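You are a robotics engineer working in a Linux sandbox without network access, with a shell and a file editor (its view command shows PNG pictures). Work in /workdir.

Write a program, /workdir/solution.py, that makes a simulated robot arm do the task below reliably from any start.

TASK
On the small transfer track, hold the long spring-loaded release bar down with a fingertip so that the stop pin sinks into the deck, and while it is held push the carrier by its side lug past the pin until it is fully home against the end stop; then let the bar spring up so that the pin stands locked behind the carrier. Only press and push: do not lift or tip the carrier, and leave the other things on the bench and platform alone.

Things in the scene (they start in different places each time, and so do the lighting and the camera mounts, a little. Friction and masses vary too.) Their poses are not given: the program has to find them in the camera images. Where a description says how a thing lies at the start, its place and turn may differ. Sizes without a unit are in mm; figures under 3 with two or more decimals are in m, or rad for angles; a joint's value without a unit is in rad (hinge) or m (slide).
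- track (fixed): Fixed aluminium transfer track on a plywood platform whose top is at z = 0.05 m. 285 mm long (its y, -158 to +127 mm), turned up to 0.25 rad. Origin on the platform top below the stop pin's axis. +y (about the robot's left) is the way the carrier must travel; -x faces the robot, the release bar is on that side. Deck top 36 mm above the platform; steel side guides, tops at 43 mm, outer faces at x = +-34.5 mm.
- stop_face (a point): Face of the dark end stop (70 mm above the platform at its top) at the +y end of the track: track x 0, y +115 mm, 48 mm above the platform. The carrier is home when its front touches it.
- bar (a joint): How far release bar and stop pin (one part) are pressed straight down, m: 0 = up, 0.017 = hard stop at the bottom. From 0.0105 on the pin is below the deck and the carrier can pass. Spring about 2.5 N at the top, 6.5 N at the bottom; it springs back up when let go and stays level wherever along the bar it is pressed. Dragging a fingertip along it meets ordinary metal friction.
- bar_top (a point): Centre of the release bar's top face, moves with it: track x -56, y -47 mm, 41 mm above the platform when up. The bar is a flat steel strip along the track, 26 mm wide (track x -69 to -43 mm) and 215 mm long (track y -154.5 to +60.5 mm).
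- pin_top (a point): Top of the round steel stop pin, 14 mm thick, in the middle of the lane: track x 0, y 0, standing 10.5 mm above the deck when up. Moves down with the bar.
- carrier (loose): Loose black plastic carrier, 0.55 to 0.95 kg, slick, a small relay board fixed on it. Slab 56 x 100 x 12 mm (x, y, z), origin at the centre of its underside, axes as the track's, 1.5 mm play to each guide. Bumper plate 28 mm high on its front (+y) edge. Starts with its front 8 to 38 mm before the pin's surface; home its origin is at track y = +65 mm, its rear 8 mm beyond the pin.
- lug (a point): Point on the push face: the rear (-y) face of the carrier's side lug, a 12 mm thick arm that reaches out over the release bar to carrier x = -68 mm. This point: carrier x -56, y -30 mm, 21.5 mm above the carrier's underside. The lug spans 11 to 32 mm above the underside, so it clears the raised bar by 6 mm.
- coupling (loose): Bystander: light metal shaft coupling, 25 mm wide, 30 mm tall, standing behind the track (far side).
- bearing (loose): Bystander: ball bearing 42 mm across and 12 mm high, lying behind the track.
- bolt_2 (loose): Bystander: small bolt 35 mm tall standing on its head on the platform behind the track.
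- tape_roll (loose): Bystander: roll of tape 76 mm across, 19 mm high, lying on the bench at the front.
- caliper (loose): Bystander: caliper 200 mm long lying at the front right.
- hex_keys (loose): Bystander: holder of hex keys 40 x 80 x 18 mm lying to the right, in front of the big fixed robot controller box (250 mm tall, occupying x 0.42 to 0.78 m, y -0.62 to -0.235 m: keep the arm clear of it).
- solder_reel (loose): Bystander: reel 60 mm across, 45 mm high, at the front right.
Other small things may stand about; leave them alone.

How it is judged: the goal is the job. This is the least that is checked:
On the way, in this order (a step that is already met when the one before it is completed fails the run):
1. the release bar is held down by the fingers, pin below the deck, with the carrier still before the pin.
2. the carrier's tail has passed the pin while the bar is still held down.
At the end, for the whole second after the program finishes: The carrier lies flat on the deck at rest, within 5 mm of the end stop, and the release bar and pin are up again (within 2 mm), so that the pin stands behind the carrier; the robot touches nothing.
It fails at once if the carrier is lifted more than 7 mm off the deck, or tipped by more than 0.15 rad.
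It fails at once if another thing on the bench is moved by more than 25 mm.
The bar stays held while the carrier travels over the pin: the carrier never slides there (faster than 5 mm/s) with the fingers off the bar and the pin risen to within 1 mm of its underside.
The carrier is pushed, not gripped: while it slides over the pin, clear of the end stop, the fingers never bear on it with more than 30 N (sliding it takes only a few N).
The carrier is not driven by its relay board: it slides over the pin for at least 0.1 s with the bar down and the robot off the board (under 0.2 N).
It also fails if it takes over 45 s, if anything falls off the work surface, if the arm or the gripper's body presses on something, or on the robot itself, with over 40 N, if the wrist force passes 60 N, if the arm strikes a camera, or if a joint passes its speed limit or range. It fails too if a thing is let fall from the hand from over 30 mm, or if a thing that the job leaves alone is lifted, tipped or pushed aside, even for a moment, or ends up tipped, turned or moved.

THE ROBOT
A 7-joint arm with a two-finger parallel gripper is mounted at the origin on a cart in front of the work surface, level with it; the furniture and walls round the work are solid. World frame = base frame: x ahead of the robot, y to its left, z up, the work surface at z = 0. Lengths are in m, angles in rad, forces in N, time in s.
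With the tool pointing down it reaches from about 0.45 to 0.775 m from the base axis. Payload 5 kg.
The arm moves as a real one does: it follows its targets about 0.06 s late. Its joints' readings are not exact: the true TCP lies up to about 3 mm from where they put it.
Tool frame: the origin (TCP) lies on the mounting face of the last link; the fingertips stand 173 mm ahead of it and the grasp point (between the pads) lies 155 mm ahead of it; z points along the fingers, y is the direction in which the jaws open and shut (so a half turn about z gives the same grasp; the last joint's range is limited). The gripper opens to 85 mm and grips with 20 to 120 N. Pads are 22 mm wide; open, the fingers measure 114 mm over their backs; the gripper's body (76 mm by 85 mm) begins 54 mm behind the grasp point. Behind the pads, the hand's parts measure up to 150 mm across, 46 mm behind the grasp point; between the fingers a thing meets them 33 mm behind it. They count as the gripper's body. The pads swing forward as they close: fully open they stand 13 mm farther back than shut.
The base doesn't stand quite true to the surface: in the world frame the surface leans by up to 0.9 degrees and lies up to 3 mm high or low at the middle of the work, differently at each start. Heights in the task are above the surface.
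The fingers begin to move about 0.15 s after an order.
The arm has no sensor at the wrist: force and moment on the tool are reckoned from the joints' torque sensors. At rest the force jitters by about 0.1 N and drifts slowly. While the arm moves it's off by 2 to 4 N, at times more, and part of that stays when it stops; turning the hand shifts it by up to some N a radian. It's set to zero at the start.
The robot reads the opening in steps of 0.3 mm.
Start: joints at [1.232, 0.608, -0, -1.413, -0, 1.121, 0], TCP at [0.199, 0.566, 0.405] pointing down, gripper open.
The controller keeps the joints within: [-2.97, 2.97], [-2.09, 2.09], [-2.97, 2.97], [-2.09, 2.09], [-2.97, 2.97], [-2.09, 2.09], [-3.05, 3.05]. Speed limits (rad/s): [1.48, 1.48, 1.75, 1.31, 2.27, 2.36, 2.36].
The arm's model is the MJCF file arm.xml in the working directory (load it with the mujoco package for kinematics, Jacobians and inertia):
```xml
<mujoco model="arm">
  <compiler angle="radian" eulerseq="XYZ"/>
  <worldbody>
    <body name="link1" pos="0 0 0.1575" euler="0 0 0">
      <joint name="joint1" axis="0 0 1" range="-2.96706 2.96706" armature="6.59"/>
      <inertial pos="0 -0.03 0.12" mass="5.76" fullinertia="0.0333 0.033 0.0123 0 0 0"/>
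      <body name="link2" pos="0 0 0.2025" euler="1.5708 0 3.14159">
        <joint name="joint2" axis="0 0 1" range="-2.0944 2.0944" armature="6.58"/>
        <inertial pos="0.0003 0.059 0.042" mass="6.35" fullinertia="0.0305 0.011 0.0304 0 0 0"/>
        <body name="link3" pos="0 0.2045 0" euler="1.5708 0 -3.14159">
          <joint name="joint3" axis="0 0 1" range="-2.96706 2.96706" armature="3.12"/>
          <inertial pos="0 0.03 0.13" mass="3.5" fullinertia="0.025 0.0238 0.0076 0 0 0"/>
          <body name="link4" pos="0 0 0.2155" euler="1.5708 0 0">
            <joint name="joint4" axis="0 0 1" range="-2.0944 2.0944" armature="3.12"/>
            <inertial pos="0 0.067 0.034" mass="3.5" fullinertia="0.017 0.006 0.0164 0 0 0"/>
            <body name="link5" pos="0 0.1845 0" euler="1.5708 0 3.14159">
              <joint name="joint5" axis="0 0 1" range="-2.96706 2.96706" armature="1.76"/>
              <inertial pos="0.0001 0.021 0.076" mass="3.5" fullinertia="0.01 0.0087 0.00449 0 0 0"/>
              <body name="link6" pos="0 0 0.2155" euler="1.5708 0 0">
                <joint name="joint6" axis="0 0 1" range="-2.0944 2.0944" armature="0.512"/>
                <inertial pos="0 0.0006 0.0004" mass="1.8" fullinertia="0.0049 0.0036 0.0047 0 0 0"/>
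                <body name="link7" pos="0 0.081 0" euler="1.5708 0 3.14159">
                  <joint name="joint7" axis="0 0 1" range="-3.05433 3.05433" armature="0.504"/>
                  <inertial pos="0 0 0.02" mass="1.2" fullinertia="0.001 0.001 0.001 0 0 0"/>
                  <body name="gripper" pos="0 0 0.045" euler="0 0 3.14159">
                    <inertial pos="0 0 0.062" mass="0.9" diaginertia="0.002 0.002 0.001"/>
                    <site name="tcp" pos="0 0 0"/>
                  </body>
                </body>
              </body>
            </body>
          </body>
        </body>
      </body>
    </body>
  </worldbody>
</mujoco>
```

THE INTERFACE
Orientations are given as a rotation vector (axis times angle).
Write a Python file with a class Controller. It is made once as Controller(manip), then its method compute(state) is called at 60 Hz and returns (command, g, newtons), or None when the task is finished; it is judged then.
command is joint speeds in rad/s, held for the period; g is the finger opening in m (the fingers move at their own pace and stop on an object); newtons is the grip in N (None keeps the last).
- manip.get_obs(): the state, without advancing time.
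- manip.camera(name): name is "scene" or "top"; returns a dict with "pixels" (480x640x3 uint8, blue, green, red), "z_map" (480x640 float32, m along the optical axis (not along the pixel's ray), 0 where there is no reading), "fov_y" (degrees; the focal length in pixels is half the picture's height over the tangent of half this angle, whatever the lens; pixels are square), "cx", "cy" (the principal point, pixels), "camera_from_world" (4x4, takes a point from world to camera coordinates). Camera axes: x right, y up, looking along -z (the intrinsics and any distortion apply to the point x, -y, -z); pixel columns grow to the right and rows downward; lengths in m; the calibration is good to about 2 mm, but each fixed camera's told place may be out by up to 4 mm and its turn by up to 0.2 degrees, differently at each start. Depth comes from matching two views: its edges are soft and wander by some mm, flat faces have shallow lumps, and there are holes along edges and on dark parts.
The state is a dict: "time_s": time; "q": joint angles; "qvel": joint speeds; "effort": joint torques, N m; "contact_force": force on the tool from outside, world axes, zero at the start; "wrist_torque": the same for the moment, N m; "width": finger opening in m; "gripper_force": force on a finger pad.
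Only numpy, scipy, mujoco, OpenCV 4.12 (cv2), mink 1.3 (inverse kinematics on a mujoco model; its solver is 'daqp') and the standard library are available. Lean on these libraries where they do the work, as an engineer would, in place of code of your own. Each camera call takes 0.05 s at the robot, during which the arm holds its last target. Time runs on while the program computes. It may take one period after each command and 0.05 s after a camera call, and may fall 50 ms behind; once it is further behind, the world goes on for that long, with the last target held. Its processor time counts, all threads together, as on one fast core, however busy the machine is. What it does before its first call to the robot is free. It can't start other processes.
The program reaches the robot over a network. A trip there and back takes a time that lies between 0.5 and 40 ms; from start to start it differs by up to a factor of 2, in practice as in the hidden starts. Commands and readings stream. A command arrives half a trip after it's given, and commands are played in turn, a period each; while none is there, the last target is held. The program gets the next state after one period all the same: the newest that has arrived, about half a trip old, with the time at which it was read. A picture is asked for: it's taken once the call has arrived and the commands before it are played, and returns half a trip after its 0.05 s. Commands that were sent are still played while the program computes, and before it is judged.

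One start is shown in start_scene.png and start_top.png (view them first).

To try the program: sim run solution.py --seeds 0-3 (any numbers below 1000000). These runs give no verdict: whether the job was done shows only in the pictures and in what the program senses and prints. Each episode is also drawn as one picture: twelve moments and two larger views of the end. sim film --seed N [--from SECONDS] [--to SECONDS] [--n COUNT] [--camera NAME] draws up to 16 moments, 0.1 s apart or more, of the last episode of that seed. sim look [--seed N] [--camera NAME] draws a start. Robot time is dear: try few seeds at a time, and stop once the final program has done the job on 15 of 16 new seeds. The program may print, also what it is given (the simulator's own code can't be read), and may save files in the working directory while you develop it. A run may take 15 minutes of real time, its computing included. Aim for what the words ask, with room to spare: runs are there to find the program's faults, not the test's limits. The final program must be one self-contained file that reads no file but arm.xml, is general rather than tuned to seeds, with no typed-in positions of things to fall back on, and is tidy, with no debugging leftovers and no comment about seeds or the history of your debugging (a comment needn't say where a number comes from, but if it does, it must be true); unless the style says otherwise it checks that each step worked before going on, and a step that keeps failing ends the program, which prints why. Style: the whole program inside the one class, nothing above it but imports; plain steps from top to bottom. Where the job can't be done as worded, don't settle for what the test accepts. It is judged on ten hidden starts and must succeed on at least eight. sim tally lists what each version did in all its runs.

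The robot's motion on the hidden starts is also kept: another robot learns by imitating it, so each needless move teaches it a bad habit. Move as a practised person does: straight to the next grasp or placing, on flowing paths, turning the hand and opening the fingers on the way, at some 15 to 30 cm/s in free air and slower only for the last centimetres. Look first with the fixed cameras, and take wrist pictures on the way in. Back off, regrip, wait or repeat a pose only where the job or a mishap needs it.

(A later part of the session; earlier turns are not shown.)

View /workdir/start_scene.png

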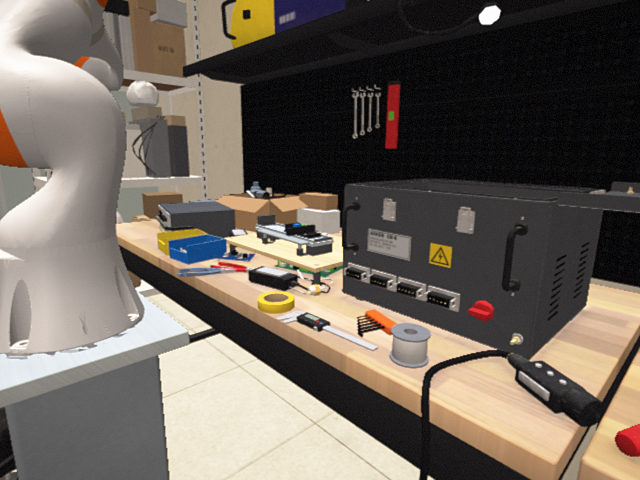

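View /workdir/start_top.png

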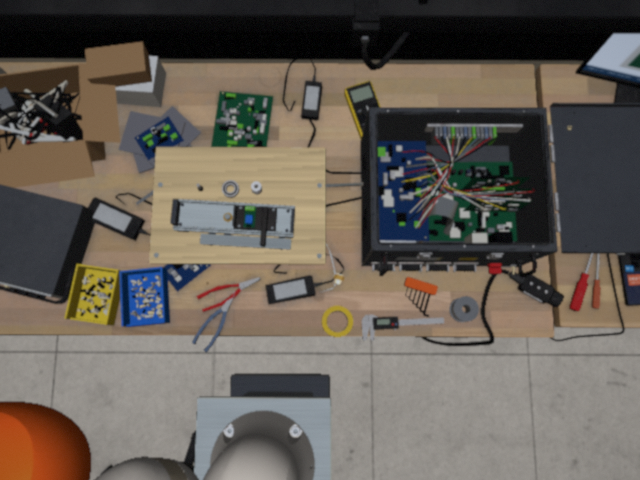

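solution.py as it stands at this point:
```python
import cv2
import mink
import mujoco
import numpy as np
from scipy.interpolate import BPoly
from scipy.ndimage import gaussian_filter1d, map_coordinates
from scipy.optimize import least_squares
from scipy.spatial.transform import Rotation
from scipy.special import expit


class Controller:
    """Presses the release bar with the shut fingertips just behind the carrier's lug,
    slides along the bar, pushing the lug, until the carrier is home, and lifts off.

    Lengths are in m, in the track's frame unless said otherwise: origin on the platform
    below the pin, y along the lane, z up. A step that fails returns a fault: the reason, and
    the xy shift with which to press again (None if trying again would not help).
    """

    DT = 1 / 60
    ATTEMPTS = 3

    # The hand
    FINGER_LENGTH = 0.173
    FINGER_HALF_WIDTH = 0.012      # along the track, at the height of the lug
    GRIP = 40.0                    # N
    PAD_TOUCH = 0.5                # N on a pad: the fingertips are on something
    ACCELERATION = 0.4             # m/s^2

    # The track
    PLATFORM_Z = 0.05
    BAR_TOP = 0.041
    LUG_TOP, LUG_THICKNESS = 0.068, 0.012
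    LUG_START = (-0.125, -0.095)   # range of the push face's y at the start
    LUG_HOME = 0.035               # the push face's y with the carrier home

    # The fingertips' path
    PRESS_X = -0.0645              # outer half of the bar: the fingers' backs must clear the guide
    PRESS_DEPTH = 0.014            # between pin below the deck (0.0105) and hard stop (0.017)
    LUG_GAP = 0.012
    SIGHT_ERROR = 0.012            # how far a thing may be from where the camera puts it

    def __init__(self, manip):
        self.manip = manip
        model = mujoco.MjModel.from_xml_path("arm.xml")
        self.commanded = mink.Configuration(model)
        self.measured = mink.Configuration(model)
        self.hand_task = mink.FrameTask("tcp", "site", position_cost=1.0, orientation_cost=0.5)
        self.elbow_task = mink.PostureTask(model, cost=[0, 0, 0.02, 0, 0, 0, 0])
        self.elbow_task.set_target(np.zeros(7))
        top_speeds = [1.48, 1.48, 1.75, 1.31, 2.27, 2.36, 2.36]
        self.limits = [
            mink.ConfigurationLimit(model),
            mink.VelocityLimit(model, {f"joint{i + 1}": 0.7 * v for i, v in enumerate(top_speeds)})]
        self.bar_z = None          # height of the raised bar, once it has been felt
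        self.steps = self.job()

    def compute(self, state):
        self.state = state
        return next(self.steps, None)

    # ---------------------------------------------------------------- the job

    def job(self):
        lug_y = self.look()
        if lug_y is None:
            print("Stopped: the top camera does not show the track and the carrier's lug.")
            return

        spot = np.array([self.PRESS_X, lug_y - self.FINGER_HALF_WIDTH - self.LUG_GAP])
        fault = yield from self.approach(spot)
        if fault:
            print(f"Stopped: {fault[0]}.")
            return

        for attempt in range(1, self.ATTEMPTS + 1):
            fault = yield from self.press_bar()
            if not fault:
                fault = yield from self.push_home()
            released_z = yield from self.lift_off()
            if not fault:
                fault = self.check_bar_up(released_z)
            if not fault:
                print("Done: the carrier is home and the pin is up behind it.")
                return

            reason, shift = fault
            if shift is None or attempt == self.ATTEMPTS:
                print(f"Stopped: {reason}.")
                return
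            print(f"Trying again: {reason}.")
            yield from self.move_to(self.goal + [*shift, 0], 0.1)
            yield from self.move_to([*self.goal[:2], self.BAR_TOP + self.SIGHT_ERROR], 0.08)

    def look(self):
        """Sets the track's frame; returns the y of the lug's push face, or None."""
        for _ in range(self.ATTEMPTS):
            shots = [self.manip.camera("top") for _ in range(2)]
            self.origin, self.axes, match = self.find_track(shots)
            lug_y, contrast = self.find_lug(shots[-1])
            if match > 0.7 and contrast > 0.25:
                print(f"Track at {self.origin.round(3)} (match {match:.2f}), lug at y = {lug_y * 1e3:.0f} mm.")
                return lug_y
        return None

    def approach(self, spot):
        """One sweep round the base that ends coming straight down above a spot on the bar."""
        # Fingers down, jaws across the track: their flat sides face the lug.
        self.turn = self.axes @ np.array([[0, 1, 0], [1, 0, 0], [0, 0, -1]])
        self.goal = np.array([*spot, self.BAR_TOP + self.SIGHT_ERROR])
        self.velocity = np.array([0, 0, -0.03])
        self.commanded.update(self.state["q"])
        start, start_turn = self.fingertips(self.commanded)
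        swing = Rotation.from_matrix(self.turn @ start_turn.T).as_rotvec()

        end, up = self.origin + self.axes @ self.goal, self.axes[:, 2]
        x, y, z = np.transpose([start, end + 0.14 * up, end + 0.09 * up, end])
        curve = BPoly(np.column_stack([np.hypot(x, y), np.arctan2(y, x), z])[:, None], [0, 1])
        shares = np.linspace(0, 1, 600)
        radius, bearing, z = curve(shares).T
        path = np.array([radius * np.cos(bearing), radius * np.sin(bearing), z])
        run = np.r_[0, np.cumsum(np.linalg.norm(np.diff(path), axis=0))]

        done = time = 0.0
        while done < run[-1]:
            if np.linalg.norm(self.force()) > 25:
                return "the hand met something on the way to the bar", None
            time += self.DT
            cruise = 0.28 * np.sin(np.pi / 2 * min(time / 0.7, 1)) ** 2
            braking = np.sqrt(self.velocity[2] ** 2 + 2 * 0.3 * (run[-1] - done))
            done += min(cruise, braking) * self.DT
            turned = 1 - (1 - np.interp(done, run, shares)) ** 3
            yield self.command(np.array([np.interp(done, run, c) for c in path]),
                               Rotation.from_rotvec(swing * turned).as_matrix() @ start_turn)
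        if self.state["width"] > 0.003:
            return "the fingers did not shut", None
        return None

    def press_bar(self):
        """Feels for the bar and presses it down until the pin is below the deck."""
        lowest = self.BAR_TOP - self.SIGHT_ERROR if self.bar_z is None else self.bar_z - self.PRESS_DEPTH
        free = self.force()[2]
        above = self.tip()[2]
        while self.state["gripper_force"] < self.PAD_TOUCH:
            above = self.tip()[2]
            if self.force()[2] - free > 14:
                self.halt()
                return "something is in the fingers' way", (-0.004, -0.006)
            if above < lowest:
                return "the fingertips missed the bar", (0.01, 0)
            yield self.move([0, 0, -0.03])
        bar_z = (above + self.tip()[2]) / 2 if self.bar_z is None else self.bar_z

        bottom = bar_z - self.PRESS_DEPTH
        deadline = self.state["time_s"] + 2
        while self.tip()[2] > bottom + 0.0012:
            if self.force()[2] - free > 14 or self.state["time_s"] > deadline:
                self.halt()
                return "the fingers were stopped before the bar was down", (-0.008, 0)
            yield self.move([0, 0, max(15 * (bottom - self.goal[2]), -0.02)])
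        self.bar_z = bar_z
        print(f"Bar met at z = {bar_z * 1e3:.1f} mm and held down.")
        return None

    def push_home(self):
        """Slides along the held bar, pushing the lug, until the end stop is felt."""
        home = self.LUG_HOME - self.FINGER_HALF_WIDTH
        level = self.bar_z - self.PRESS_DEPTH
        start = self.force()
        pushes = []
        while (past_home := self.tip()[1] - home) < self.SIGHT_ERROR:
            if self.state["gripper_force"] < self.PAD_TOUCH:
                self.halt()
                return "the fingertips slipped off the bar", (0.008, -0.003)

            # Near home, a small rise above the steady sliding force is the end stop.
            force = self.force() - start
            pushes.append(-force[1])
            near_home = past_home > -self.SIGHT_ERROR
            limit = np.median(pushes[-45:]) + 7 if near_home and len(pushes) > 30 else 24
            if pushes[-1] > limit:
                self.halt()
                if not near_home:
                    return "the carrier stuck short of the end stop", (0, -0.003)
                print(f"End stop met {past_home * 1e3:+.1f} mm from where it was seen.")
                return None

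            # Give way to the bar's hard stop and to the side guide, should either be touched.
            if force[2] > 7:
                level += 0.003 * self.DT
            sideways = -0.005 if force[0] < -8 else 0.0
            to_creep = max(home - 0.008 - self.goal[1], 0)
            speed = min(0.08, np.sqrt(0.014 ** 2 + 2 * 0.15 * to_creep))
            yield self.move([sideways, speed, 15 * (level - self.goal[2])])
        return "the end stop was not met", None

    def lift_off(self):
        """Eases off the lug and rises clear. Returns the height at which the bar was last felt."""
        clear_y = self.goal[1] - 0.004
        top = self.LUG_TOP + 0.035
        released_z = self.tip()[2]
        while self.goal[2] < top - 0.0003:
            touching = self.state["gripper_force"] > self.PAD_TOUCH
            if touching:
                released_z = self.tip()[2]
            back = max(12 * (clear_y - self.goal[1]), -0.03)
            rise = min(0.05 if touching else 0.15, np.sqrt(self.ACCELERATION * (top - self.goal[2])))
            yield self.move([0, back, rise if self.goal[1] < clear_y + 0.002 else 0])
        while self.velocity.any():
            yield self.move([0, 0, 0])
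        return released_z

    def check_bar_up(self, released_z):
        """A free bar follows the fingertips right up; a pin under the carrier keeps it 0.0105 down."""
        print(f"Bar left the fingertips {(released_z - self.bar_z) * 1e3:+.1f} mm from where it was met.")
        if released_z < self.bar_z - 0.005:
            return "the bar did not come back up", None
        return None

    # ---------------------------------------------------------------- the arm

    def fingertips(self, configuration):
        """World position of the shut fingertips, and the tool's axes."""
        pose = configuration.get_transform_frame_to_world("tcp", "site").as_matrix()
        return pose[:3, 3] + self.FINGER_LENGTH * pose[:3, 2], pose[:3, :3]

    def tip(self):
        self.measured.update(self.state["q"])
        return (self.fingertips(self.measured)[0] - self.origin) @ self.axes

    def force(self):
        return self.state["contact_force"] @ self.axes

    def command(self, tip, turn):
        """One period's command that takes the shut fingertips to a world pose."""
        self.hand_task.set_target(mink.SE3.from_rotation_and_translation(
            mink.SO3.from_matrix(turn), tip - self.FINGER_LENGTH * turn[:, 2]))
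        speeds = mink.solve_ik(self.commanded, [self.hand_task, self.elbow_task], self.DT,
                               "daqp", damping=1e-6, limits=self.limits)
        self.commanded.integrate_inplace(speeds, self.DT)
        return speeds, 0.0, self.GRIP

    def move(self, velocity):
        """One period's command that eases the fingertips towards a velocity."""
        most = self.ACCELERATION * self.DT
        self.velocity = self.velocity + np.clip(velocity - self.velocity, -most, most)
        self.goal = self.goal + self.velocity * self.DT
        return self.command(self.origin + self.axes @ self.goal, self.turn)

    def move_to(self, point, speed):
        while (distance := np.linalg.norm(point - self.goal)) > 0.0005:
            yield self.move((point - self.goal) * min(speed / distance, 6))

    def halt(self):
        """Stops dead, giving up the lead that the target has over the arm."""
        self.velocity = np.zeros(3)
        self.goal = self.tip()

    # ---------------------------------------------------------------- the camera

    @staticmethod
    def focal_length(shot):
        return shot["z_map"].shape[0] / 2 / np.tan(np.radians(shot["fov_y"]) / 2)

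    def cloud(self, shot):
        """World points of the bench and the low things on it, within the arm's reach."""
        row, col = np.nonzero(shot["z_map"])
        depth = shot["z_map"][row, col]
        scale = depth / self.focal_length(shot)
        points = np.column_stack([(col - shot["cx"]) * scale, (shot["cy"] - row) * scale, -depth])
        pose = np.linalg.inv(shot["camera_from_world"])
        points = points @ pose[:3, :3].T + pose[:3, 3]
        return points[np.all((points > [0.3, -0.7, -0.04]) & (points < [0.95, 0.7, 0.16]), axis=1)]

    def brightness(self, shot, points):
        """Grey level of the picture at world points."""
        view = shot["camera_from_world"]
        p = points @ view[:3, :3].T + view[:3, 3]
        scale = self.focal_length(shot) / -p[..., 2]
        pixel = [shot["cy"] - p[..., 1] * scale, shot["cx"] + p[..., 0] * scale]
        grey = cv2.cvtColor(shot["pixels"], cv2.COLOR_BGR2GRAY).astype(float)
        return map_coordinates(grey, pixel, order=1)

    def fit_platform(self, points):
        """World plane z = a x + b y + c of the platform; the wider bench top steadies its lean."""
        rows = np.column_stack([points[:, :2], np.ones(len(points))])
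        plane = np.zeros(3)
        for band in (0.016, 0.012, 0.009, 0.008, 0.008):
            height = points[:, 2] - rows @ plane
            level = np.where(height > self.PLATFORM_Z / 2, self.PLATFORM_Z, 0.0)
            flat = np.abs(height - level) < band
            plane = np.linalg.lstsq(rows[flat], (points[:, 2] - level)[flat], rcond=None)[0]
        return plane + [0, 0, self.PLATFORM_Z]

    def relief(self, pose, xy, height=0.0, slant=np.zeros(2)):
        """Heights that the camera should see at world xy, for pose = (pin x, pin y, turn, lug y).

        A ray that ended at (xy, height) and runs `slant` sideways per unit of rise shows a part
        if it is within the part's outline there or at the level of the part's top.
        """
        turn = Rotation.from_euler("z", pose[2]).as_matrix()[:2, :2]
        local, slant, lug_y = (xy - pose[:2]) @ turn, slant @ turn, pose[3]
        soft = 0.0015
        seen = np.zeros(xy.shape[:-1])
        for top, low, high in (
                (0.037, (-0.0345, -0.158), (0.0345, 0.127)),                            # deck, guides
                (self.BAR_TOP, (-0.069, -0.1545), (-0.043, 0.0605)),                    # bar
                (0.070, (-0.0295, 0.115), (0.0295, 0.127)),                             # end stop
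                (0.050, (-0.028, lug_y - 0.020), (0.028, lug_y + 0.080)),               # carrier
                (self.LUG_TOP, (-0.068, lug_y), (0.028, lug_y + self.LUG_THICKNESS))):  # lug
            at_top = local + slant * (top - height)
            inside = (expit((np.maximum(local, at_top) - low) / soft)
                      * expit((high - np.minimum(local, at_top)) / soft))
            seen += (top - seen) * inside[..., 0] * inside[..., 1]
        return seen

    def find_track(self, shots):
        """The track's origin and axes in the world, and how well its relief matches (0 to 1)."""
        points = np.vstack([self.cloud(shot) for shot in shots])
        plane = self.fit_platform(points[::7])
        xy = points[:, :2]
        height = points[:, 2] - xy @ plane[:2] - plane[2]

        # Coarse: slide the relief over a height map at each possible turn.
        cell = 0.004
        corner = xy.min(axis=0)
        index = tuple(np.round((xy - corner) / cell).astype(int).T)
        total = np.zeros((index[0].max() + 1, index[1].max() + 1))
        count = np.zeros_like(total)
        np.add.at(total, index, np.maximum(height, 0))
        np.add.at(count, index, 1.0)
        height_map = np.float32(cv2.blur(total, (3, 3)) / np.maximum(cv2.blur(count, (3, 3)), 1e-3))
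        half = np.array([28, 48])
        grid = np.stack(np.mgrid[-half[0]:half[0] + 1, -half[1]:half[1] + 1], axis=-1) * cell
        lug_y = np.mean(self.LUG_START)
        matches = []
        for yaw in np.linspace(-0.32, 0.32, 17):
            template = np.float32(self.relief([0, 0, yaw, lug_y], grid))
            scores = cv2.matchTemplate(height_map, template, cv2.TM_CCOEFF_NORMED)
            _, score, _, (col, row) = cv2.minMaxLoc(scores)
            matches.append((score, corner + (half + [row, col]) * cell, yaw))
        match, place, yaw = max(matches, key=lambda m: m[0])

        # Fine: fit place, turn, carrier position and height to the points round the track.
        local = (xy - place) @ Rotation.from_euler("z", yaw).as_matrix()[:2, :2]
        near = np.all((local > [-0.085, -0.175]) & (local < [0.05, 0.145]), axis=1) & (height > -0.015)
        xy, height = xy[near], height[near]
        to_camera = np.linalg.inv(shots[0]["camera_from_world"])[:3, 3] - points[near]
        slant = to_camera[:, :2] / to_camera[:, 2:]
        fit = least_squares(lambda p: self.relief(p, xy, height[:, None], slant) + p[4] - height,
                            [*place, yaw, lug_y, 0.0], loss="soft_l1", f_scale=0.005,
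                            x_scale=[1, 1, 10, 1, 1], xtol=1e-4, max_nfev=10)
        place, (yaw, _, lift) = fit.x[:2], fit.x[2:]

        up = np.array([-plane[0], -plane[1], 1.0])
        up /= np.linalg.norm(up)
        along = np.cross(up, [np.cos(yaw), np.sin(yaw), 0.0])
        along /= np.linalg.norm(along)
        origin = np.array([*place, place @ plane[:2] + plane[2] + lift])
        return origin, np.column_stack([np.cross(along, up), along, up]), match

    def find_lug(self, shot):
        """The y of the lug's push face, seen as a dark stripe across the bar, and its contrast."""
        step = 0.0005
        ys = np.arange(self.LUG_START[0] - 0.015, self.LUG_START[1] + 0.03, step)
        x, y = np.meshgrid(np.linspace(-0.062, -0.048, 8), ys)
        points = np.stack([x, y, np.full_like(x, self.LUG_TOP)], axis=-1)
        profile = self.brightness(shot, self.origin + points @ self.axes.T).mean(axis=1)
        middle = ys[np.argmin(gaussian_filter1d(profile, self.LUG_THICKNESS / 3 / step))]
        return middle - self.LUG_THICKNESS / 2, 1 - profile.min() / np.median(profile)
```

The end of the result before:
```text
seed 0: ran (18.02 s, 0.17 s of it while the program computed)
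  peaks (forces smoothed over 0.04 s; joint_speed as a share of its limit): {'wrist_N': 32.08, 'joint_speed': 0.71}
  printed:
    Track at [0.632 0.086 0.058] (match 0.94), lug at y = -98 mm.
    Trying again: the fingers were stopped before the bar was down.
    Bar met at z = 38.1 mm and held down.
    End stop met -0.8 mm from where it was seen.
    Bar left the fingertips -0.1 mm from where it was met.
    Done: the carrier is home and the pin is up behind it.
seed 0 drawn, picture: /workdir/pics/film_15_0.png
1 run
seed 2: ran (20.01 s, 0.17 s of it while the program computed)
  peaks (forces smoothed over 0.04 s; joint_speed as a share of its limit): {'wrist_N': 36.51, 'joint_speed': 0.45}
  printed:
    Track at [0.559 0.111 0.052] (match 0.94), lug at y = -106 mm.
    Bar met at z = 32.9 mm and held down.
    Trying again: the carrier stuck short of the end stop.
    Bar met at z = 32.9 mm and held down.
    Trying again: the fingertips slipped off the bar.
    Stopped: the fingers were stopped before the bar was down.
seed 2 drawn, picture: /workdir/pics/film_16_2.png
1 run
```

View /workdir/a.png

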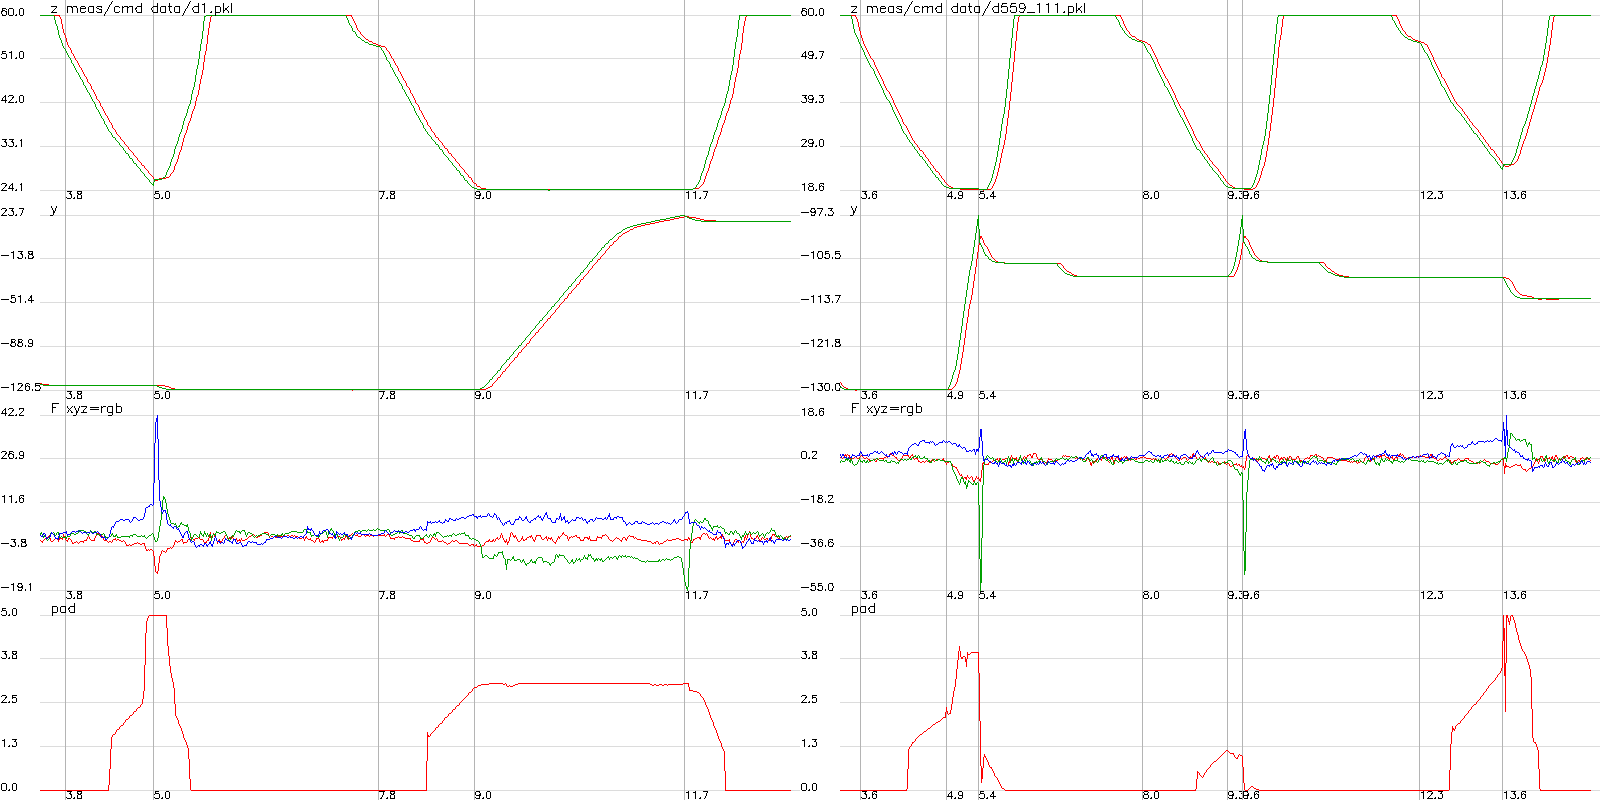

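```bash
cd /workdir; python - <<'E'
s=open('solution.py').read()
s=s.replace('''        self.bar_z = bar_z
''','''        if self.state["gripper_force"] < self.PAD_HELD:
            return "the fingertips only grazed the bar's edge", (0.012, 0)
        self.bar_z = bar_z
''')
s=s.replace('''    ACCELERATION = 0.4 ''','''    PAD_HELD = 2.4                 # N on a pad: half the spring's force as the pin goes under
    ACCELERATION = 0.4 ''')
open('solution.py','w').write(s)
E
rm data/d*; python mkdev.py False "Base.PRESS_X=-0.088"; sim run dev.py --seeds 2
```

```text
seed 2: ran (17.84 s, 0.17 s of it while the program computed)
  peaks (forces smoothed over 0.04 s; joint_speed as a share of its limit): {'wrist_N': 14.64, 'joint_speed': 0.68}
  printed:
    Track at [0.559 0.111 0.052] (match 0.94), lug at y = -106 mm.
    Trying again: the fingertips only grazed the bar's edge.
    Bar met at z = 42.1 mm and held down.
    End stop met -3.8 mm from where it was seen.
    Bar left the fingertips -0.1 mm from where it was met.
    Done: the carrier is home and the pin is up behind it.
seed 2 drawn, picture: /workdir/pics/film_17_2.png
1 run
```

```bash
cd /workdir; sim run solution.py --seeds 100-107
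```

```text
seed 100: ran (10.46 s, 0.22 s of it while the program computed)
  peaks (forces smoothed over 0.04 s; joint_speed as a share of its limit): {'wrist_N': 16.44, 'joint_speed': 0.35}
  printed:
    Track at [0.603 0.112 0.047] (match 0.95), lug at y = -110 mm.
    Bar met at z = 43.4 mm and held down.
    End stop met +4.2 mm from where it was seen.
    Bar left the fingertips -0.1 mm from where it was met.
    Done: the carrier is home and the pin is up behind it.
seed 101: ran (10.2 s, 0.24 s of it while the program computed)
  peaks (forces smoothed over 0.04 s; joint_speed as a share of its limit): {'wrist_N': 14.71, 'joint_speed': 0.33}
  printed:
    Track at [0.61  0.075 0.047] (match 0.94), lug at y = -98 mm.
    Bar met at z = 43.4 mm and held down.
    End stop met -0.8 mm from where it was seen.
    Bar left the fingertips -0.1 mm from where it was met.
    Done: the carrier is home and the pin is up behind it.
seed 102: ran (9.97 s, 0.22 s of it while the program computed)
  peaks (forces smoothed over 0.04 s; joint_speed as a share of its limit): {'wrist_N': 18.07, 'joint_speed': 0.37}
  printed:
    Track at [0.558 0.107 0.051] (match 0.95), lug at y = -112 mm.
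    Bar met at z = 41.4 mm and held down.
    End stop met -4.5 mm from where it was seen.
    Bar left the fingertips -1.0 mm from where it was met.
    Done: the carrier is home and the pin is up behind it.
seed 103: ran (9.91 s, 0.23 s of it while the program computed)
  peaks (forces smoothed over 0.04 s; joint_speed as a share of its limit): {'wrist_N': 15.54, 'joint_speed': 0.32}
  printed:
    Track at [0.621 0.126 0.048] (match 0.93), lug at y = -124 mm.
    Bar met at z = 43.4 mm and held down.
    End stop met -9.2 mm from where it was seen.
    Bar left the fingertips -0.9 mm from where it was met.
    Done: the carrier is home and the pin is up behind it.
seed 104: ran (10.22 s, 0.23 s of it while the program computed)
  peaks (forces smoothed over 0.04 s; joint_speed as a share of its limit): {'wrist_N': 16.92, 'joint_speed': 0.36}
  printed:
    Track at [0.576 0.057 0.048] (match 0.94), lug at y = -104 mm.
    Bar met at z = 43.9 mm and held down.
    End stop met -0.3 mm from where it was seen.
    Bar left the fingertips -0.1 mm from where it was met.
    Done: the carrier is home and the pin is up behind it.
seed 105: ran (10.06 s, 0.19 s of it while the program computed)
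  peaks (forces smoothed over 0.04 s; joint_speed as a share of its limit): {'wrist_N': 14.6, 'joint_speed': 0.35}
  printed:
    Track at [0.568 0.108 0.053] (match 0.93), lug at y = -119 mm.
    Bar met at z = 41.4 mm and held down.
    End stop met -4.9 mm from where it was seen.
    Bar left the fingertips -0.9 mm from where it was met.
    Done: the carrier is home and the pin is up behind it.
seed 106: ran (10.86 s, 0.23 s of it while the program computed)
  peaks (forces smoothed over 0.04 s; joint_speed as a share of its limit): {'wrist_N': 16.59, 'joint_speed': 0.33}
  printed:
    Track at [0.614 0.068 0.051] (match 0.93), lug at y = -122 mm.
    Bar met at z = 42.9 mm and held down.
    End stop met +2.9 mm from where it was seen.
    Bar left the fingertips -0.0 mm from where it was met.
    Done: the carrier is home and the pin is up behind it.
seed 107: ran (10.41 s, 0.23 s of it while the program computed)
  peaks (forces smoothed over 0.04 s; joint_speed as a share of its limit): {'wrist_N': 17.11, 'joint_speed': 0.36}
  printed:
    Track at [0.53  0.134 0.046] (match 0.93), lug at y = -124 mm.
    Bar met at z = 44.4 mm and held down.
    End stop met +1.1 mm from where it was seen.
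    Bar left the fingertips -0.1 mm from where it was met.
    Done: the carrier is home and the pin is up behind it.
seed 100 drawn, picture: /workdir/pics/film_25_100.png
seed 101 drawn, picture: /workdir/pics/film_25_101.png
seed 102 drawn, picture: /workdir/pics/film_25_102.png
seed 103 drawn, picture: /workdir/pics/film_25_103.png
seed 104 drawn, picture: /workdir/pics/film_25_104.png
seed 105 drawn, picture: /workdir/pics/film_25_105.png
seed 106 drawn, picture: /workdir/pics/film_25_106.png
seed 107 drawn, picture: /workdir/pics/film_25_107.png
8 run
```

View /workdir/pics/film_25_103.png

```bash
cd /workdir; python - <<'E'
s=open('solution.py').read()
s=s.replace("self.BAR_TOP + self.SIGHT_ERROR","self.BAR_TOP + self.HEIGHT_ERROR").replace("self.BAR_TOP - self.SIGHT_ERROR","self.BAR_TOP - self.HEIGHT_ERROR")
s=s.replace('''    LUG_GAP = 0.012
    SIGHT_ERROR = 0.012            # how far a thing may be from where the camera puts it
''','''    PLACE_ERROR = 0.015            # allowance for the camera's error along the track
    HEIGHT_ERROR = 0.011           # and in height
''').replace("self.LUG_GAP","self.PLACE_ERROR").replace("self.SIGHT_ERROR","self.PLACE_ERROR").replace("home - 0.008 - self.goal[1]","home - 0.009 - self.goal[1]")
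open('solution.py','w').write(s)
E
sed -n 1,215p solution.py
```

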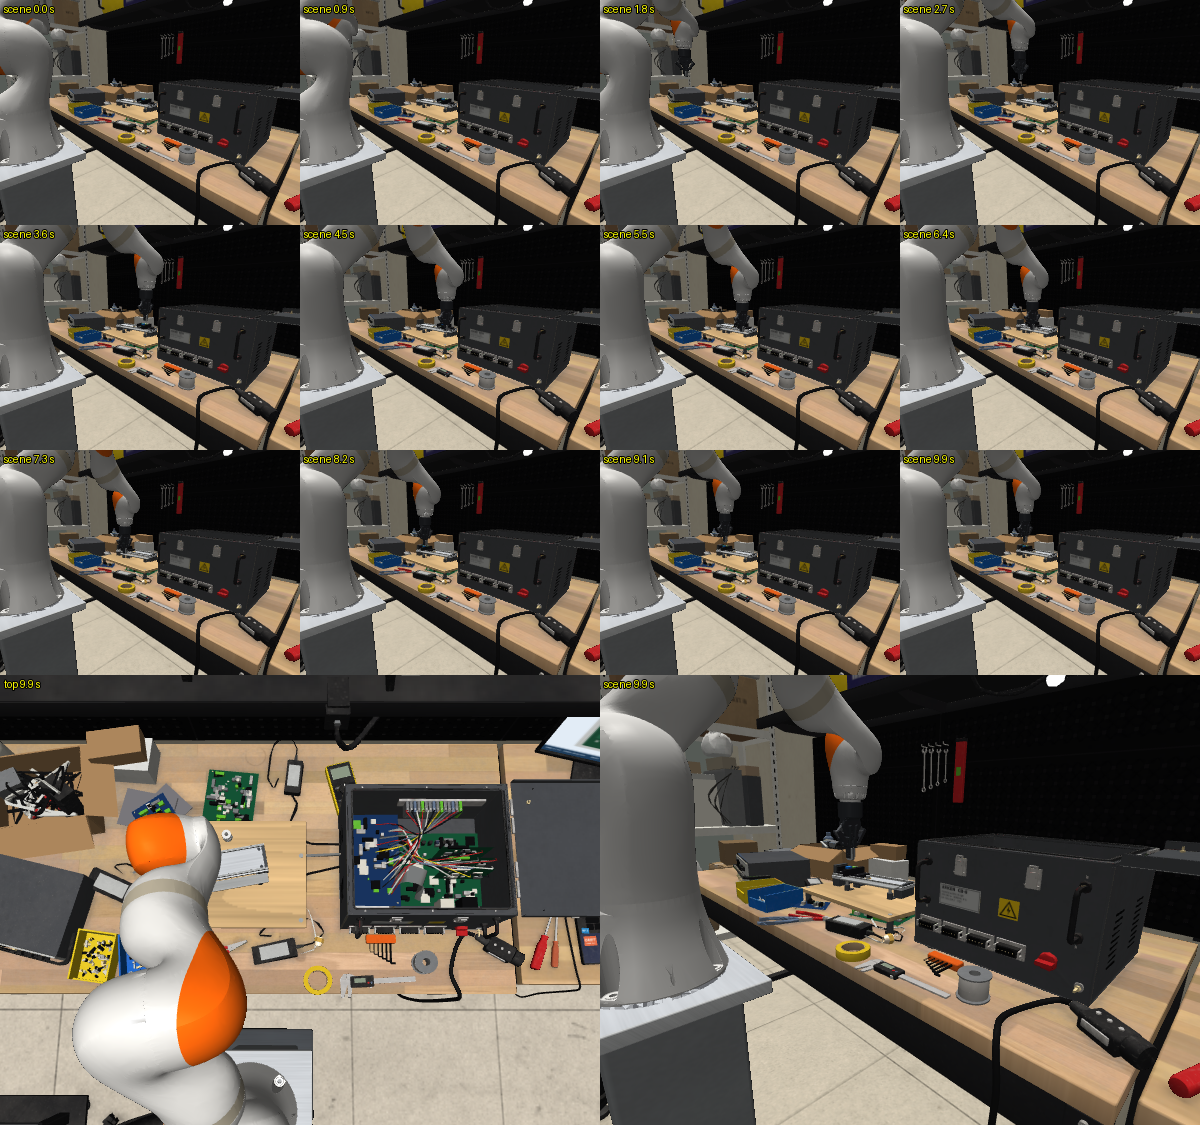

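```text
import cv2
import mink
import mujoco
import numpy as np
from scipy.interpolate import BPoly
from scipy.ndimage import gaussian_filter1d, map_coordinates
from scipy.optimize import least_squares
from scipy.spatial.transform import Rotation
from scipy.special import expit


class Controller:
    """Presses the release bar with the shut fingertips just behind the carrier's lug,
    slides along the bar, pushing the lug, until the carrier is home, and lifts off.

    Lengths are in m, in the track's frame unless said otherwise: origin on the platform
    below the pin, y along the lane, z up. A step that fails returns a fault: the reason, and
    the xy shift with which to press again (None if trying again would not help).
    """

    DT = 1 / 60
    ATTEMPTS = 3

    # The hand
    FINGER_LENGTH = 0.173
    FINGER_HALF_WIDTH = 0.012      # along the track, at the height of the lug
    GRIP = 40.0                    # N
    PAD_TOUCH = 0.5                # N on a pad: the fingertips are on something
    PAD_HELD = 2.4                 # N on a pad: half the spring's force as the pin goes under
    ACCELERATION = 0.4             # m/s^2

    # The track
    PLATFORM_Z = 0.05
    BAR_TOP = 0.041
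    LUG_TOP, LUG_THICKNESS = 0.068, 0.012
    LUG_START = (-0.125, -0.095)   # range of the push face's y at the start
    LUG_HOME = 0.035               # the push face's y with the carrier home

    # The fingertips' path
    PRESS_X = -0.0645              # outer half of the bar: the fingers' backs must clear the guide
    PRESS_DEPTH = 0.014            # between pin below the deck (0.0105) and hard stop (0.017)
    PLACE_ERROR = 0.015            # allowance for the camera's error along the track
    HEIGHT_ERROR = 0.011           # and in height

    def __init__(self, manip):
        self.manip = manip
        model = mujoco.MjModel.from_xml_path("arm.xml")
        self.commanded = mink.Configuration(model)
        self.measured = mink.Configuration(model)
        self.hand_task = mink.FrameTask("tcp", "site", position_cost=1.0, orientation_cost=0.5)
        self.elbow_task = mink.PostureTask(model, cost=[0, 0, 0.02, 0, 0, 0, 0])
        self.elbow_task.set_target(np.zeros(7))
        top_speeds = [1.48, 1.48, 1.75, 1.31, 2.27, 2.36, 2.36]
        self.limits = [
            mink.ConfigurationLimit(model),
            mink.VelocityLimit(model, {f"joint{i + 1}": 0.7 * v for i, v in enumerate(top_speeds)})]
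        self.bar_z = None          # height of the raised bar, once it has been felt
        self.steps = self.job()

    def compute(self, state):
        self.state = state
        return next(self.steps, None)

    # ---------------------------------------------------------------- the job

    def job(self):
        lug_y = self.look()
        if lug_y is None:
            print("Stopped: the top camera does not show the track and the carrier's lug.")
            return

        spot = np.array([self.PRESS_X, lug_y - self.FINGER_HALF_WIDTH - self.PLACE_ERROR])
        fault = yield from self.approach(spot)
        if fault:
            print(f"Stopped: {fault[0]}.")
            return

        for attempt in range(1, self.ATTEMPTS + 1):
            fault = yield from self.press_bar()
            if not fault:
                fault = yield from self.push_home()
            released_z = yield from self.lift_off()
            if not fault:
                fault = self.check_bar_up(released_z)
            if not fault:
                print("Done: the carrier is home and the pin is up behind it.")
                return

            reason, shift = fault
            if shift is None or attempt == self.ATTEMPTS:
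                print(f"Stopped: {reason}.")
                return
            print(f"Trying again: {reason}.")
            yield from self.move_to(self.goal + [*shift, 0], 0.1)
            yield from self.move_to([*self.goal[:2], self.BAR_TOP + self.HEIGHT_ERROR], 0.08)

    def look(self):
        """Sets the track's frame; returns the y of the lug's push face, or None."""
        for _ in range(self.ATTEMPTS):
            shots = [self.manip.camera("top") for _ in range(2)]
            self.origin, self.axes, match = self.find_track(shots)
            lug_y, contrast = self.find_lug(shots[-1])
            if match > 0.7 and contrast > 0.25:
                print(f"Track at {self.origin.round(3)} (match {match:.2f}), lug at y = {lug_y * 1e3:.0f} mm.")
                return lug_y
        return None

    def approach(self, spot):
        """One sweep round the base that ends coming straight down above a spot on the bar."""
        # Fingers down, jaws across the track: their flat sides face the lug.
        self.turn = self.axes @ np.array([[0, 1, 0], [1, 0, 0], [0, 0, -1]])
        self.goal = np.array([*spot, self.BAR_TOP + self.HEIGHT_ERROR])
        self.velocity = np.array([0, 0, -0.03])
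        self.commanded.update(self.state["q"])
        start, start_turn = self.fingertips(self.commanded)
        swing = Rotation.from_matrix(self.turn @ start_turn.T).as_rotvec()

        end, up = self.origin + self.axes @ self.goal, self.axes[:, 2]
        x, y, z = np.transpose([start, end + 0.14 * up, end + 0.09 * up, end])
        curve = BPoly(np.column_stack([np.hypot(x, y), np.arctan2(y, x), z])[:, None], [0, 1])
        shares = np.linspace(0, 1, 600)
        radius, bearing, z = curve(shares).T
        path = np.array([radius * np.cos(bearing), radius * np.sin(bearing), z])
        run = np.r_[0, np.cumsum(np.linalg.norm(np.diff(path), axis=0))]

        done = time = 0.0
        while done < run[-1]:
            if np.linalg.norm(self.force()) > 25:
                return "the hand met something on the way to the bar", None
            time += self.DT
            cruise = 0.28 * np.sin(np.pi / 2 * min(time / 0.7, 1)) ** 2
            braking = np.sqrt(self.velocity[2] ** 2 + 2 * 0.3 * (run[-1] - done))
            done += min(cruise, braking) * self.DT
            turned = 1 - (1 - np.interp(done, run, shares)) ** 3
            yield self.command(np.array([np.interp(done, run, c) for c in path]),
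                               Rotation.from_rotvec(swing * turned).as_matrix() @ start_turn)
        if self.state["width"] > 0.003:
            return "the fingers did not shut", None
        return None

    def press_bar(self):
        """Feels for the bar and presses it down until the pin is below the deck."""
        lowest = self.BAR_TOP - self.HEIGHT_ERROR if self.bar_z is None else self.bar_z - self.PRESS_DEPTH
        free = self.force()[2]
        above = self.tip()[2]
        while self.state["gripper_force"] < self.PAD_TOUCH:
            above = self.tip()[2]
            if self.force()[2] - free > 14:
                self.halt()
                return "something is in the fingers' way", (-0.004, -0.006)
            if above < lowest:
                return "the fingertips missed the bar", (0.01, 0)
            yield self.move([0, 0, -0.03])
        bar_z = (above + self.tip()[2]) / 2 if self.bar_z is None else self.bar_z

        bottom = bar_z - self.PRESS_DEPTH
        deadline = self.state["time_s"] + 2
        while self.tip()[2] > bottom + 0.0012:
            if self.force()[2] - free > 14 or self.state["time_s"] > deadline:
                self.halt()
                return "the fingers were stopped before the bar was down", (-0.008, 0)
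            yield self.move([0, 0, max(15 * (bottom - self.goal[2]), -0.02)])
        if self.state["gripper_force"] < self.PAD_HELD:
            return "the fingertips only grazed the bar's edge", (0.012, 0)
        self.bar_z = bar_z
        print(f"Bar met at z = {bar_z * 1e3:.1f} mm and held down.")
        return None

    def push_home(self):
        """Slides along the held bar, pushing the lug, until the end stop is felt."""
        home = self.LUG_HOME - self.FINGER_HALF_WIDTH
        level = self.bar_z - self.PRESS_DEPTH
        start = self.force()
        pushes = []
        while (past_home := self.tip()[1] - home) < self.PLACE_ERROR:
            if self.state["gripper_force"] < self.PAD_TOUCH:
                self.halt()
                return "the fingertips slipped off the bar", (0.008, -0.003)

            # Near home, a small rise above the steady sliding force is the end stop.
            force = self.force() - start
            pushes.append(-force[1])
            near_home = past_home > -self.PLACE_ERROR
            limit = np.median(pushes[-45:]) + 7 if near_home and len(pushes) > 30 else 24
            if pushes[-1] > limit:
                self.halt()
                if not near_home:
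                    return "the carrier stuck short of the end stop", (0, -0.003)
                print(f"End stop met {past_home * 1e3:+.1f} mm from where it was seen.")
                return None

            # Give way to the bar's hard stop and to the side guide, should either be touched.
            if force[2] > 7:
                level += 0.003 * self.DT
            sideways = -0.005 if force[0] < -8 else 0.0
            to_creep = max(home - 0.009 - self.goal[1], 0)
            speed = min(0.08, np.sqrt(0.014 ** 2 + 2 * 0.15 * to_creep))
            yield self.move([sideways, speed, 15 * (level - self.goal[2])])
        return "the end stop was not met", None

    def lift_off(self):
        """Eases off the lug and rises clear. Returns the height at which the bar was last felt."""
        clear_y = self.goal[1] - 0.004
        top = self.LUG_TOP + 0.035
        released_z = self.tip()[2]
        while self.goal[2] < top - 0.0003:
            touching = self.state["gripper_force"] > self.PAD_TOUCH
            if touching:
                released_z = self.tip()[2]
            back = max(12 * (clear_y - self.goal[1]), -0.03)
            rise = min(0.05 if touching else 0.15, np.sqrt(self.ACCELERATION * (top - self.goal[2])))
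            yield self.move([0, back, rise if self.goal[1] < clear_y + 0.002 else 0])
        while self.velocity.any():
            yield self.move([0, 0, 0])
        return released_z
```

```bash
cd /workdir; sim run solution.py --seeds 200-207 | grep -v drawn
```

```text
seed 200: ran (10.67 s, 0.2 s of it while the program computed)
  peaks (forces smoothed over 0.04 s; joint_speed as a share of its limit): {'wrist_N': 17.68, 'joint_speed': 0.36}
  printed:
    Track at [0.567 0.082 0.055] (match 0.94), lug at y = -110 mm.
    Bar met at z = 37.9 mm and held down.
    End stop met +1.9 mm from where it was seen.
    Bar left the fingertips -0.1 mm from where it was met.
    Done: the carrier is home and the pin is up behind it.
seed 201: ran (10.34 s, 0.22 s of it while the program computed)
  peaks (forces smoothed over 0.04 s; joint_speed as a share of its limit): {'wrist_N': 15.74, 'joint_speed': 0.32}
  printed:
    Track at [0.624 0.048 0.046] (match 0.95), lug at y = -108 mm.
    Bar met at z = 45.9 mm and held down.
    End stop met -2.3 mm from where it was seen.
    Bar left the fingertips -0.9 mm from where it was met.
    Done: the carrier is home and the pin is up behind it.
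seed 202: ran (10.73 s, 0.23 s of it while the program computed)
  peaks (forces smoothed over 0.04 s; joint_speed as a share of its limit): {'wrist_N': 15.3, 'joint_speed': 0.36}
  printed:
    Track at [0.541 0.092 0.054] (match 0.95), lug at y = -112 mm.
    Bar met at z = 36.4 mm and held down.
    End stop met +0.8 mm from where it was seen.
    Bar left the fingertips -0.1 mm from where it was met.
    Done: the carrier is home and the pin is up behind it.
seed 203: ran (9.43 s, 0.17 s of it while the program computed)
  peaks (forces smoothed over 0.04 s; joint_speed as a share of its limit): {'wrist_N': 17.55, 'joint_speed': 0.34}
  printed:
    Track at [0.602 0.149 0.05 ] (match 0.94), lug at y = -102 mm.
    Bar met at z = 41.9 mm and held down.
    End stop met -8.5 mm from where it was seen.
    Bar left the fingertips -0.1 mm from where it was met.
    Done: the carrier is home and the pin is up behind it.
seed 204: ran (10.69 s, 0.23 s of it while the program computed)
  peaks (forces smoothed over 0.04 s; joint_speed as a share of its limit): {'wrist_N': 16.0, 'joint_speed': 0.33}
  printed:
    Track at [0.645 0.095 0.049] (match 0.93), lug at y = -120 mm.
    Bar met at z = 45.9 mm and held down.
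    End stop met +2.9 mm from where it was seen.
    Bar left the fingertips -0.0 mm from where it was met.
    Done: the carrier is home and the pin is up behind it.
seed 205: ran (10.44 s, 0.29 s of it while the program computed)
  peaks (forces smoothed over 0.04 s; joint_speed as a share of its limit): {'wrist_N': 16.79, 'joint_speed': 0.38}
  printed:
    Track at [0.537 0.113 0.051] (match 0.93), lug at y = -122 mm.
    Bar met at z = 40.9 mm and held down.
    End stop met -1.3 mm from where it was seen.
    Bar left the fingertips -0.1 mm from where it was met.
    Done: the carrier is home and the pin is up behind it.
seed 206: ran (10.12 s, 0.21 s of it while the program computed)
  peaks (forces smoothed over 0.04 s; joint_speed as a share of its limit): {'wrist_N': 15.87, 'joint_speed': 0.36}
  printed:
    Track at [0.558 0.058 0.039] (match 0.94), lug at y = -123 mm.
    Bar met at z = 50.8 mm and held down.
    End stop met -3.0 mm from where it was seen.
    Bar left the fingertips -0.1 mm from where it was met.
    Done: the carrier is home and the pin is up behind it.
seed 207: ran (10.78 s, 0.16 s of it while the program computed)
  peaks (forces smoothed over 0.04 s; joint_speed as a share of its limit): {'wrist_N': 16.81, 'joint_speed': 0.34}
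  printed:
    Track at [0.567 0.049 0.056] (match 0.95), lug at y = -111 mm.
    Bar met at z = 37.9 mm and held down.
    End stop met +0.5 mm from where it was seen.
    Bar left the fingertips -0.1 mm from where it was met.
    Done: the carrier is home and the pin is up behind it.
8 run
```

```bash
cd /workdir; sim run solution.py --seeds 208-215 | grep -v drawn; sim tally; ls pics | tail -3
```

```text
seed 208: ran (10.36 s, 0.22 s of it while the program computed)
  peaks (forces smoothed over 0.04 s; joint_speed as a share of its limit): {'wrist_N': 15.41, 'joint_speed': 0.36}
  printed:
    Track at [0.545 0.039 0.049] (match 0.95), lug at y = -102 mm.
    Bar met at z = 44.4 mm and held down.
    End stop met -0.2 mm from where it was seen.
    Bar left the fingertips -0.1 mm from where it was met.
    Done: the carrier is home and the pin is up behind it.
seed 209: ran (10.13 s, 0.17 s of it while the program computed)
  peaks (forces smoothed over 0.04 s; joint_speed as a share of its limit): {'wrist_N': 15.48, 'joint_speed': 0.37}
  printed:
    Track at [0.555 0.124 0.048] (match 0.94), lug at y = -105 mm.
    Bar met at z = 43.9 mm and held down.
    End stop met +2.5 mm from where it was seen.
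    Bar left the fingertips -0.1 mm from where it was met.
    Done: the carrier is home and the pin is up behind it.
seed 210: ran (10.97 s, 0.18 s of it while the program computed)
  peaks (forces smoothed over 0.04 s; joint_speed as a share of its limit): {'wrist_N': 19.19, 'joint_speed': 0.36}
  printed:
    Track at [0.537 0.049 0.046] (match 0.95), lug at y = -108 mm.
    Bar met at z = 42.9 mm and held down.
    End stop met +6.9 mm from where it was seen.
    Bar left the fingertips +0.8 mm from where it was met.
    Done: the carrier is home and the pin is up behind it.
seed 211: ran (10.38 s, 0.21 s of it while the program computed)
  peaks (forces smoothed over 0.04 s; joint_speed as a share of its limit): {'wrist_N': 14.33, 'joint_speed': 0.32}
  printed:
    Track at [0.619 0.054 0.047] (match 0.94), lug at y = -96 mm.
    Bar met at z = 44.9 mm and held down.
    End stop met +1.0 mm from where it was seen.
    Bar left the fingertips -0.0 mm from where it was met.
    Done: the carrier is home and the pin is up behind it.
seed 212: ran (10.6 s, 0.28 s of it while the program computed)
  peaks (forces smoothed over 0.04 s; joint_speed as a share of its limit): {'wrist_N': 15.56, 'joint_speed': 0.35}
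  printed:
    Track at [0.556 0.135 0.054] (match 0.93), lug at y = -122 mm.
    Bar met at z = 40.4 mm and held down.
    End stop met +0.3 mm from where it was seen.
    Bar left the fingertips -0.9 mm from where it was met.
    Done: the carrier is home and the pin is up behind it.
seed 213: ran (10.15 s, 0.28 s of it while the program computed)
  peaks (forces smoothed over 0.04 s; joint_speed as a share of its limit): {'wrist_N': 15.27, 'joint_speed': 0.38}
  printed:
    Track at [0.527 0.065 0.054] (match 0.94), lug at y = -101 mm.
    Bar met at z = 39.4 mm and held down.
    End stop met -4.0 mm from where it was seen.
    Bar left the fingertips -1.0 mm from where it was met.
    Done: the carrier is home and the pin is up behind it.
seed 214: ran (10.74 s, 0.22 s of it while the program computed)
  peaks (forces smoothed over 0.04 s; joint_speed as a share of its limit): {'wrist_N': 16.57, 'joint_speed': 0.32}
  printed:
    Track at [0.612 0.131 0.058] (match 0.94), lug at y = -98 mm.
    Bar met at z = 37.9 mm and held down.
    End stop met +4.3 mm from where it was seen.
    Bar left the fingertips -0.0 mm from where it was met.
    Done: the carrier is home and the pin is up behind it.
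seed 215: ran (10.32 s, 0.23 s of it while the program computed)
  peaks (forces smoothed over 0.04 s; joint_speed as a share of its limit): {'wrist_N': 17.09, 'joint_speed': 0.34}
  printed:
    Track at [0.554 0.133 0.047] (match 0.93), lug at y = -123 mm.
    Bar met at z = 42.9 mm and held down.
    End stop met -2.5 mm from where it was seen.
    Bar left the fingertips -0.1 mm from where it was met.
    Done: the carrier is home and the pin is up behind it.
8 run
version 1, grab.py: 6 runs, on seeds 0-5; peak wrist force 0 N, highest fall 0 mm, largest shift of a thing to be left alone 0 mm
version 2, exp.py: 2 runs, on seeds 0-1; peak wrist force 41 N, highest fall 0 mm, largest shift of a thing to be left alone 0 mm
version 3, probe.py: 1 runs, on seeds 0; peak wrist force 32 N, highest fall 0 mm, largest shift of a thing to be left alone 0 mm
version 4, dev.py: 1 runs, on seeds 1; peak wrist force 16 N, highest fall 0 mm, largest shift of a thing to be left alone 0 mm
version 5, dev.py: 4 runs, on seeds 0,2,4-5; peak wrist force 18 N, highest fall 0 mm, largest shift of a thing to be left alone 0 mm
version 6, dev.py: 1 runs, on seeds 0; peak wrist force 32 N, highest fall 0 mm, largest shift of a thing to be left alone 0 mm
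version 7, dev.py: 1 runs, on seeds 2; peak wrist force 36 N, highest fall 0 mm, largest shift of a thing to be left alone 0 mm
version 8, dev.py: 1 runs, on seeds 2; peak wrist force 15 N, highest fall 0 mm, largest shift of a thing to be left alone 0 mm
version 9, solution.py: 8 runs, on seeds 100-107; peak wrist force 18 N, highest fall 0 mm, largest shift of a thing to be left alone 0 mm
version 10, solution.py as it stands: 16 runs, on seeds 200-215; peak wrist force 19 N, highest fall 0 mm, largest shift of a thing to be left alone 0 mm
film_8_0.png
film_8_1.png
film_9_0.png
```

```bash
cd /workdir; python - <<'E'
import cv2,glob,numpy as np
ims=[cv2.resize(cv2.imread(glob.glob('pics/film_*_%d.png'%s)[0])[825:945,770:950],None,fx=2.2,fy=2.2,interpolation=cv2.INTER_CUBIC) for s in range(200,216)]
cv2.imwrite('/tmp/ends.png',np.vstack([np.hstack(ims[i:i+4]) for i in range(0,16,4)]))
E
rm -rf grab.py viz.py t*.py exp.py probe.py dev.py mkdev.py plot.py fin.py v1.py vision.txt a.png b.png data __pycache__; ls
```

View /tmp/ends.png

```text
arm.xml
pics
solution.py
start_scene.png
start_top.png
```

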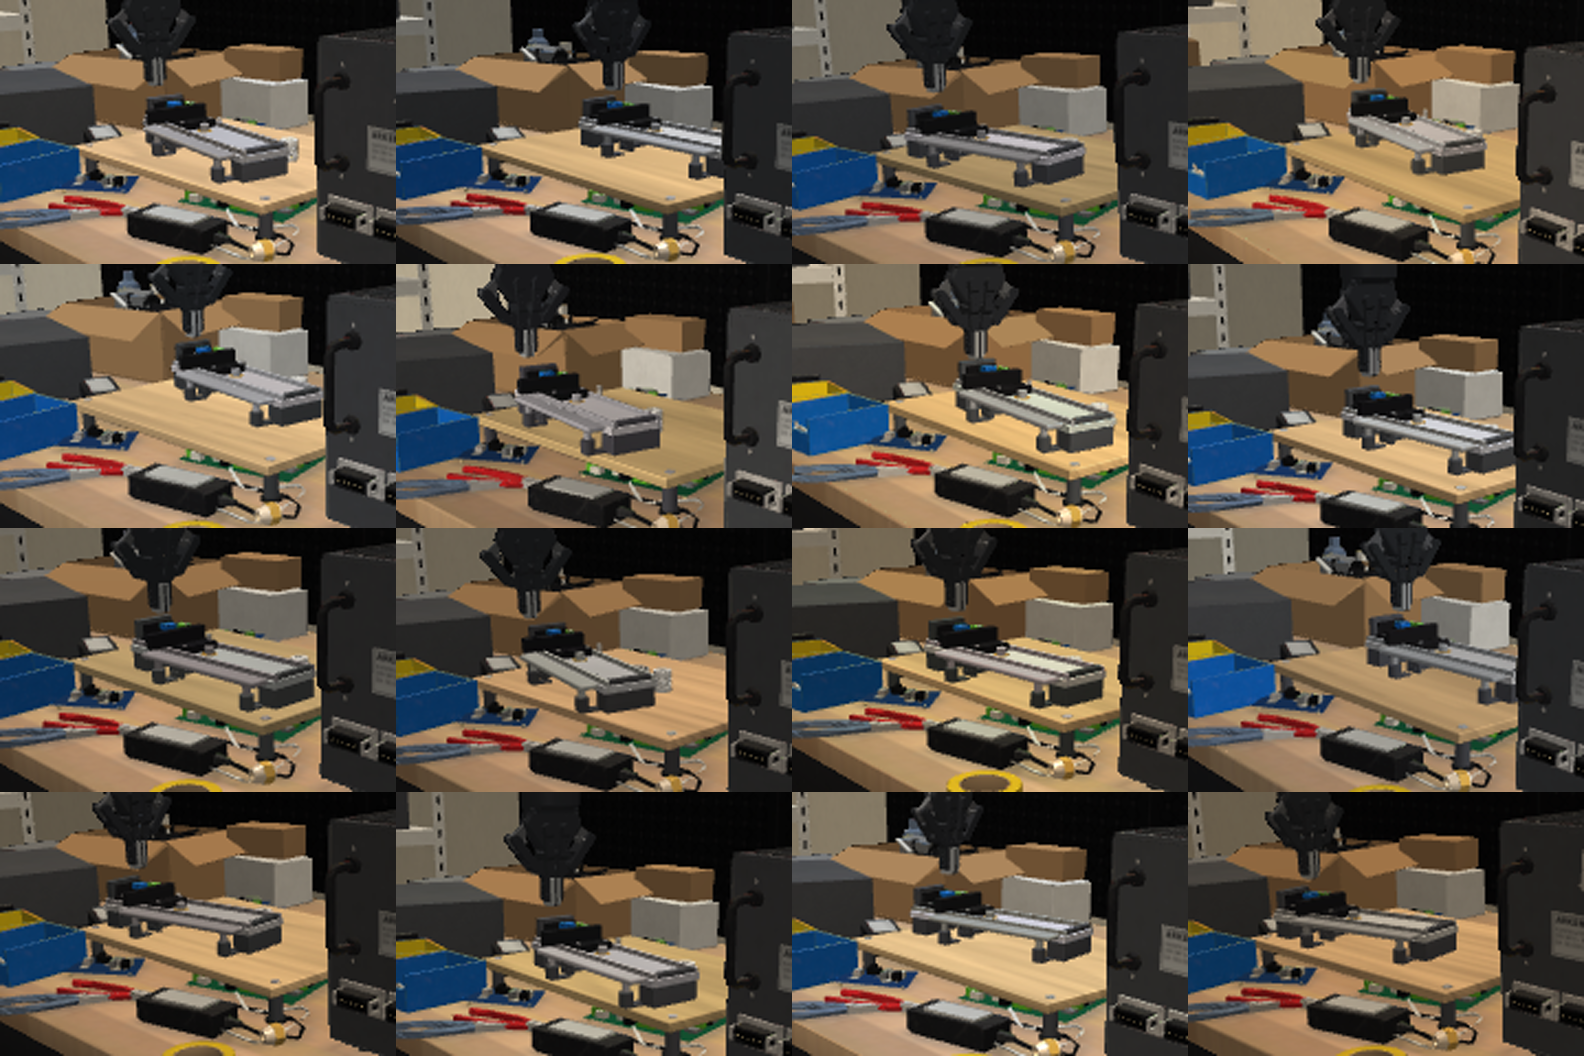

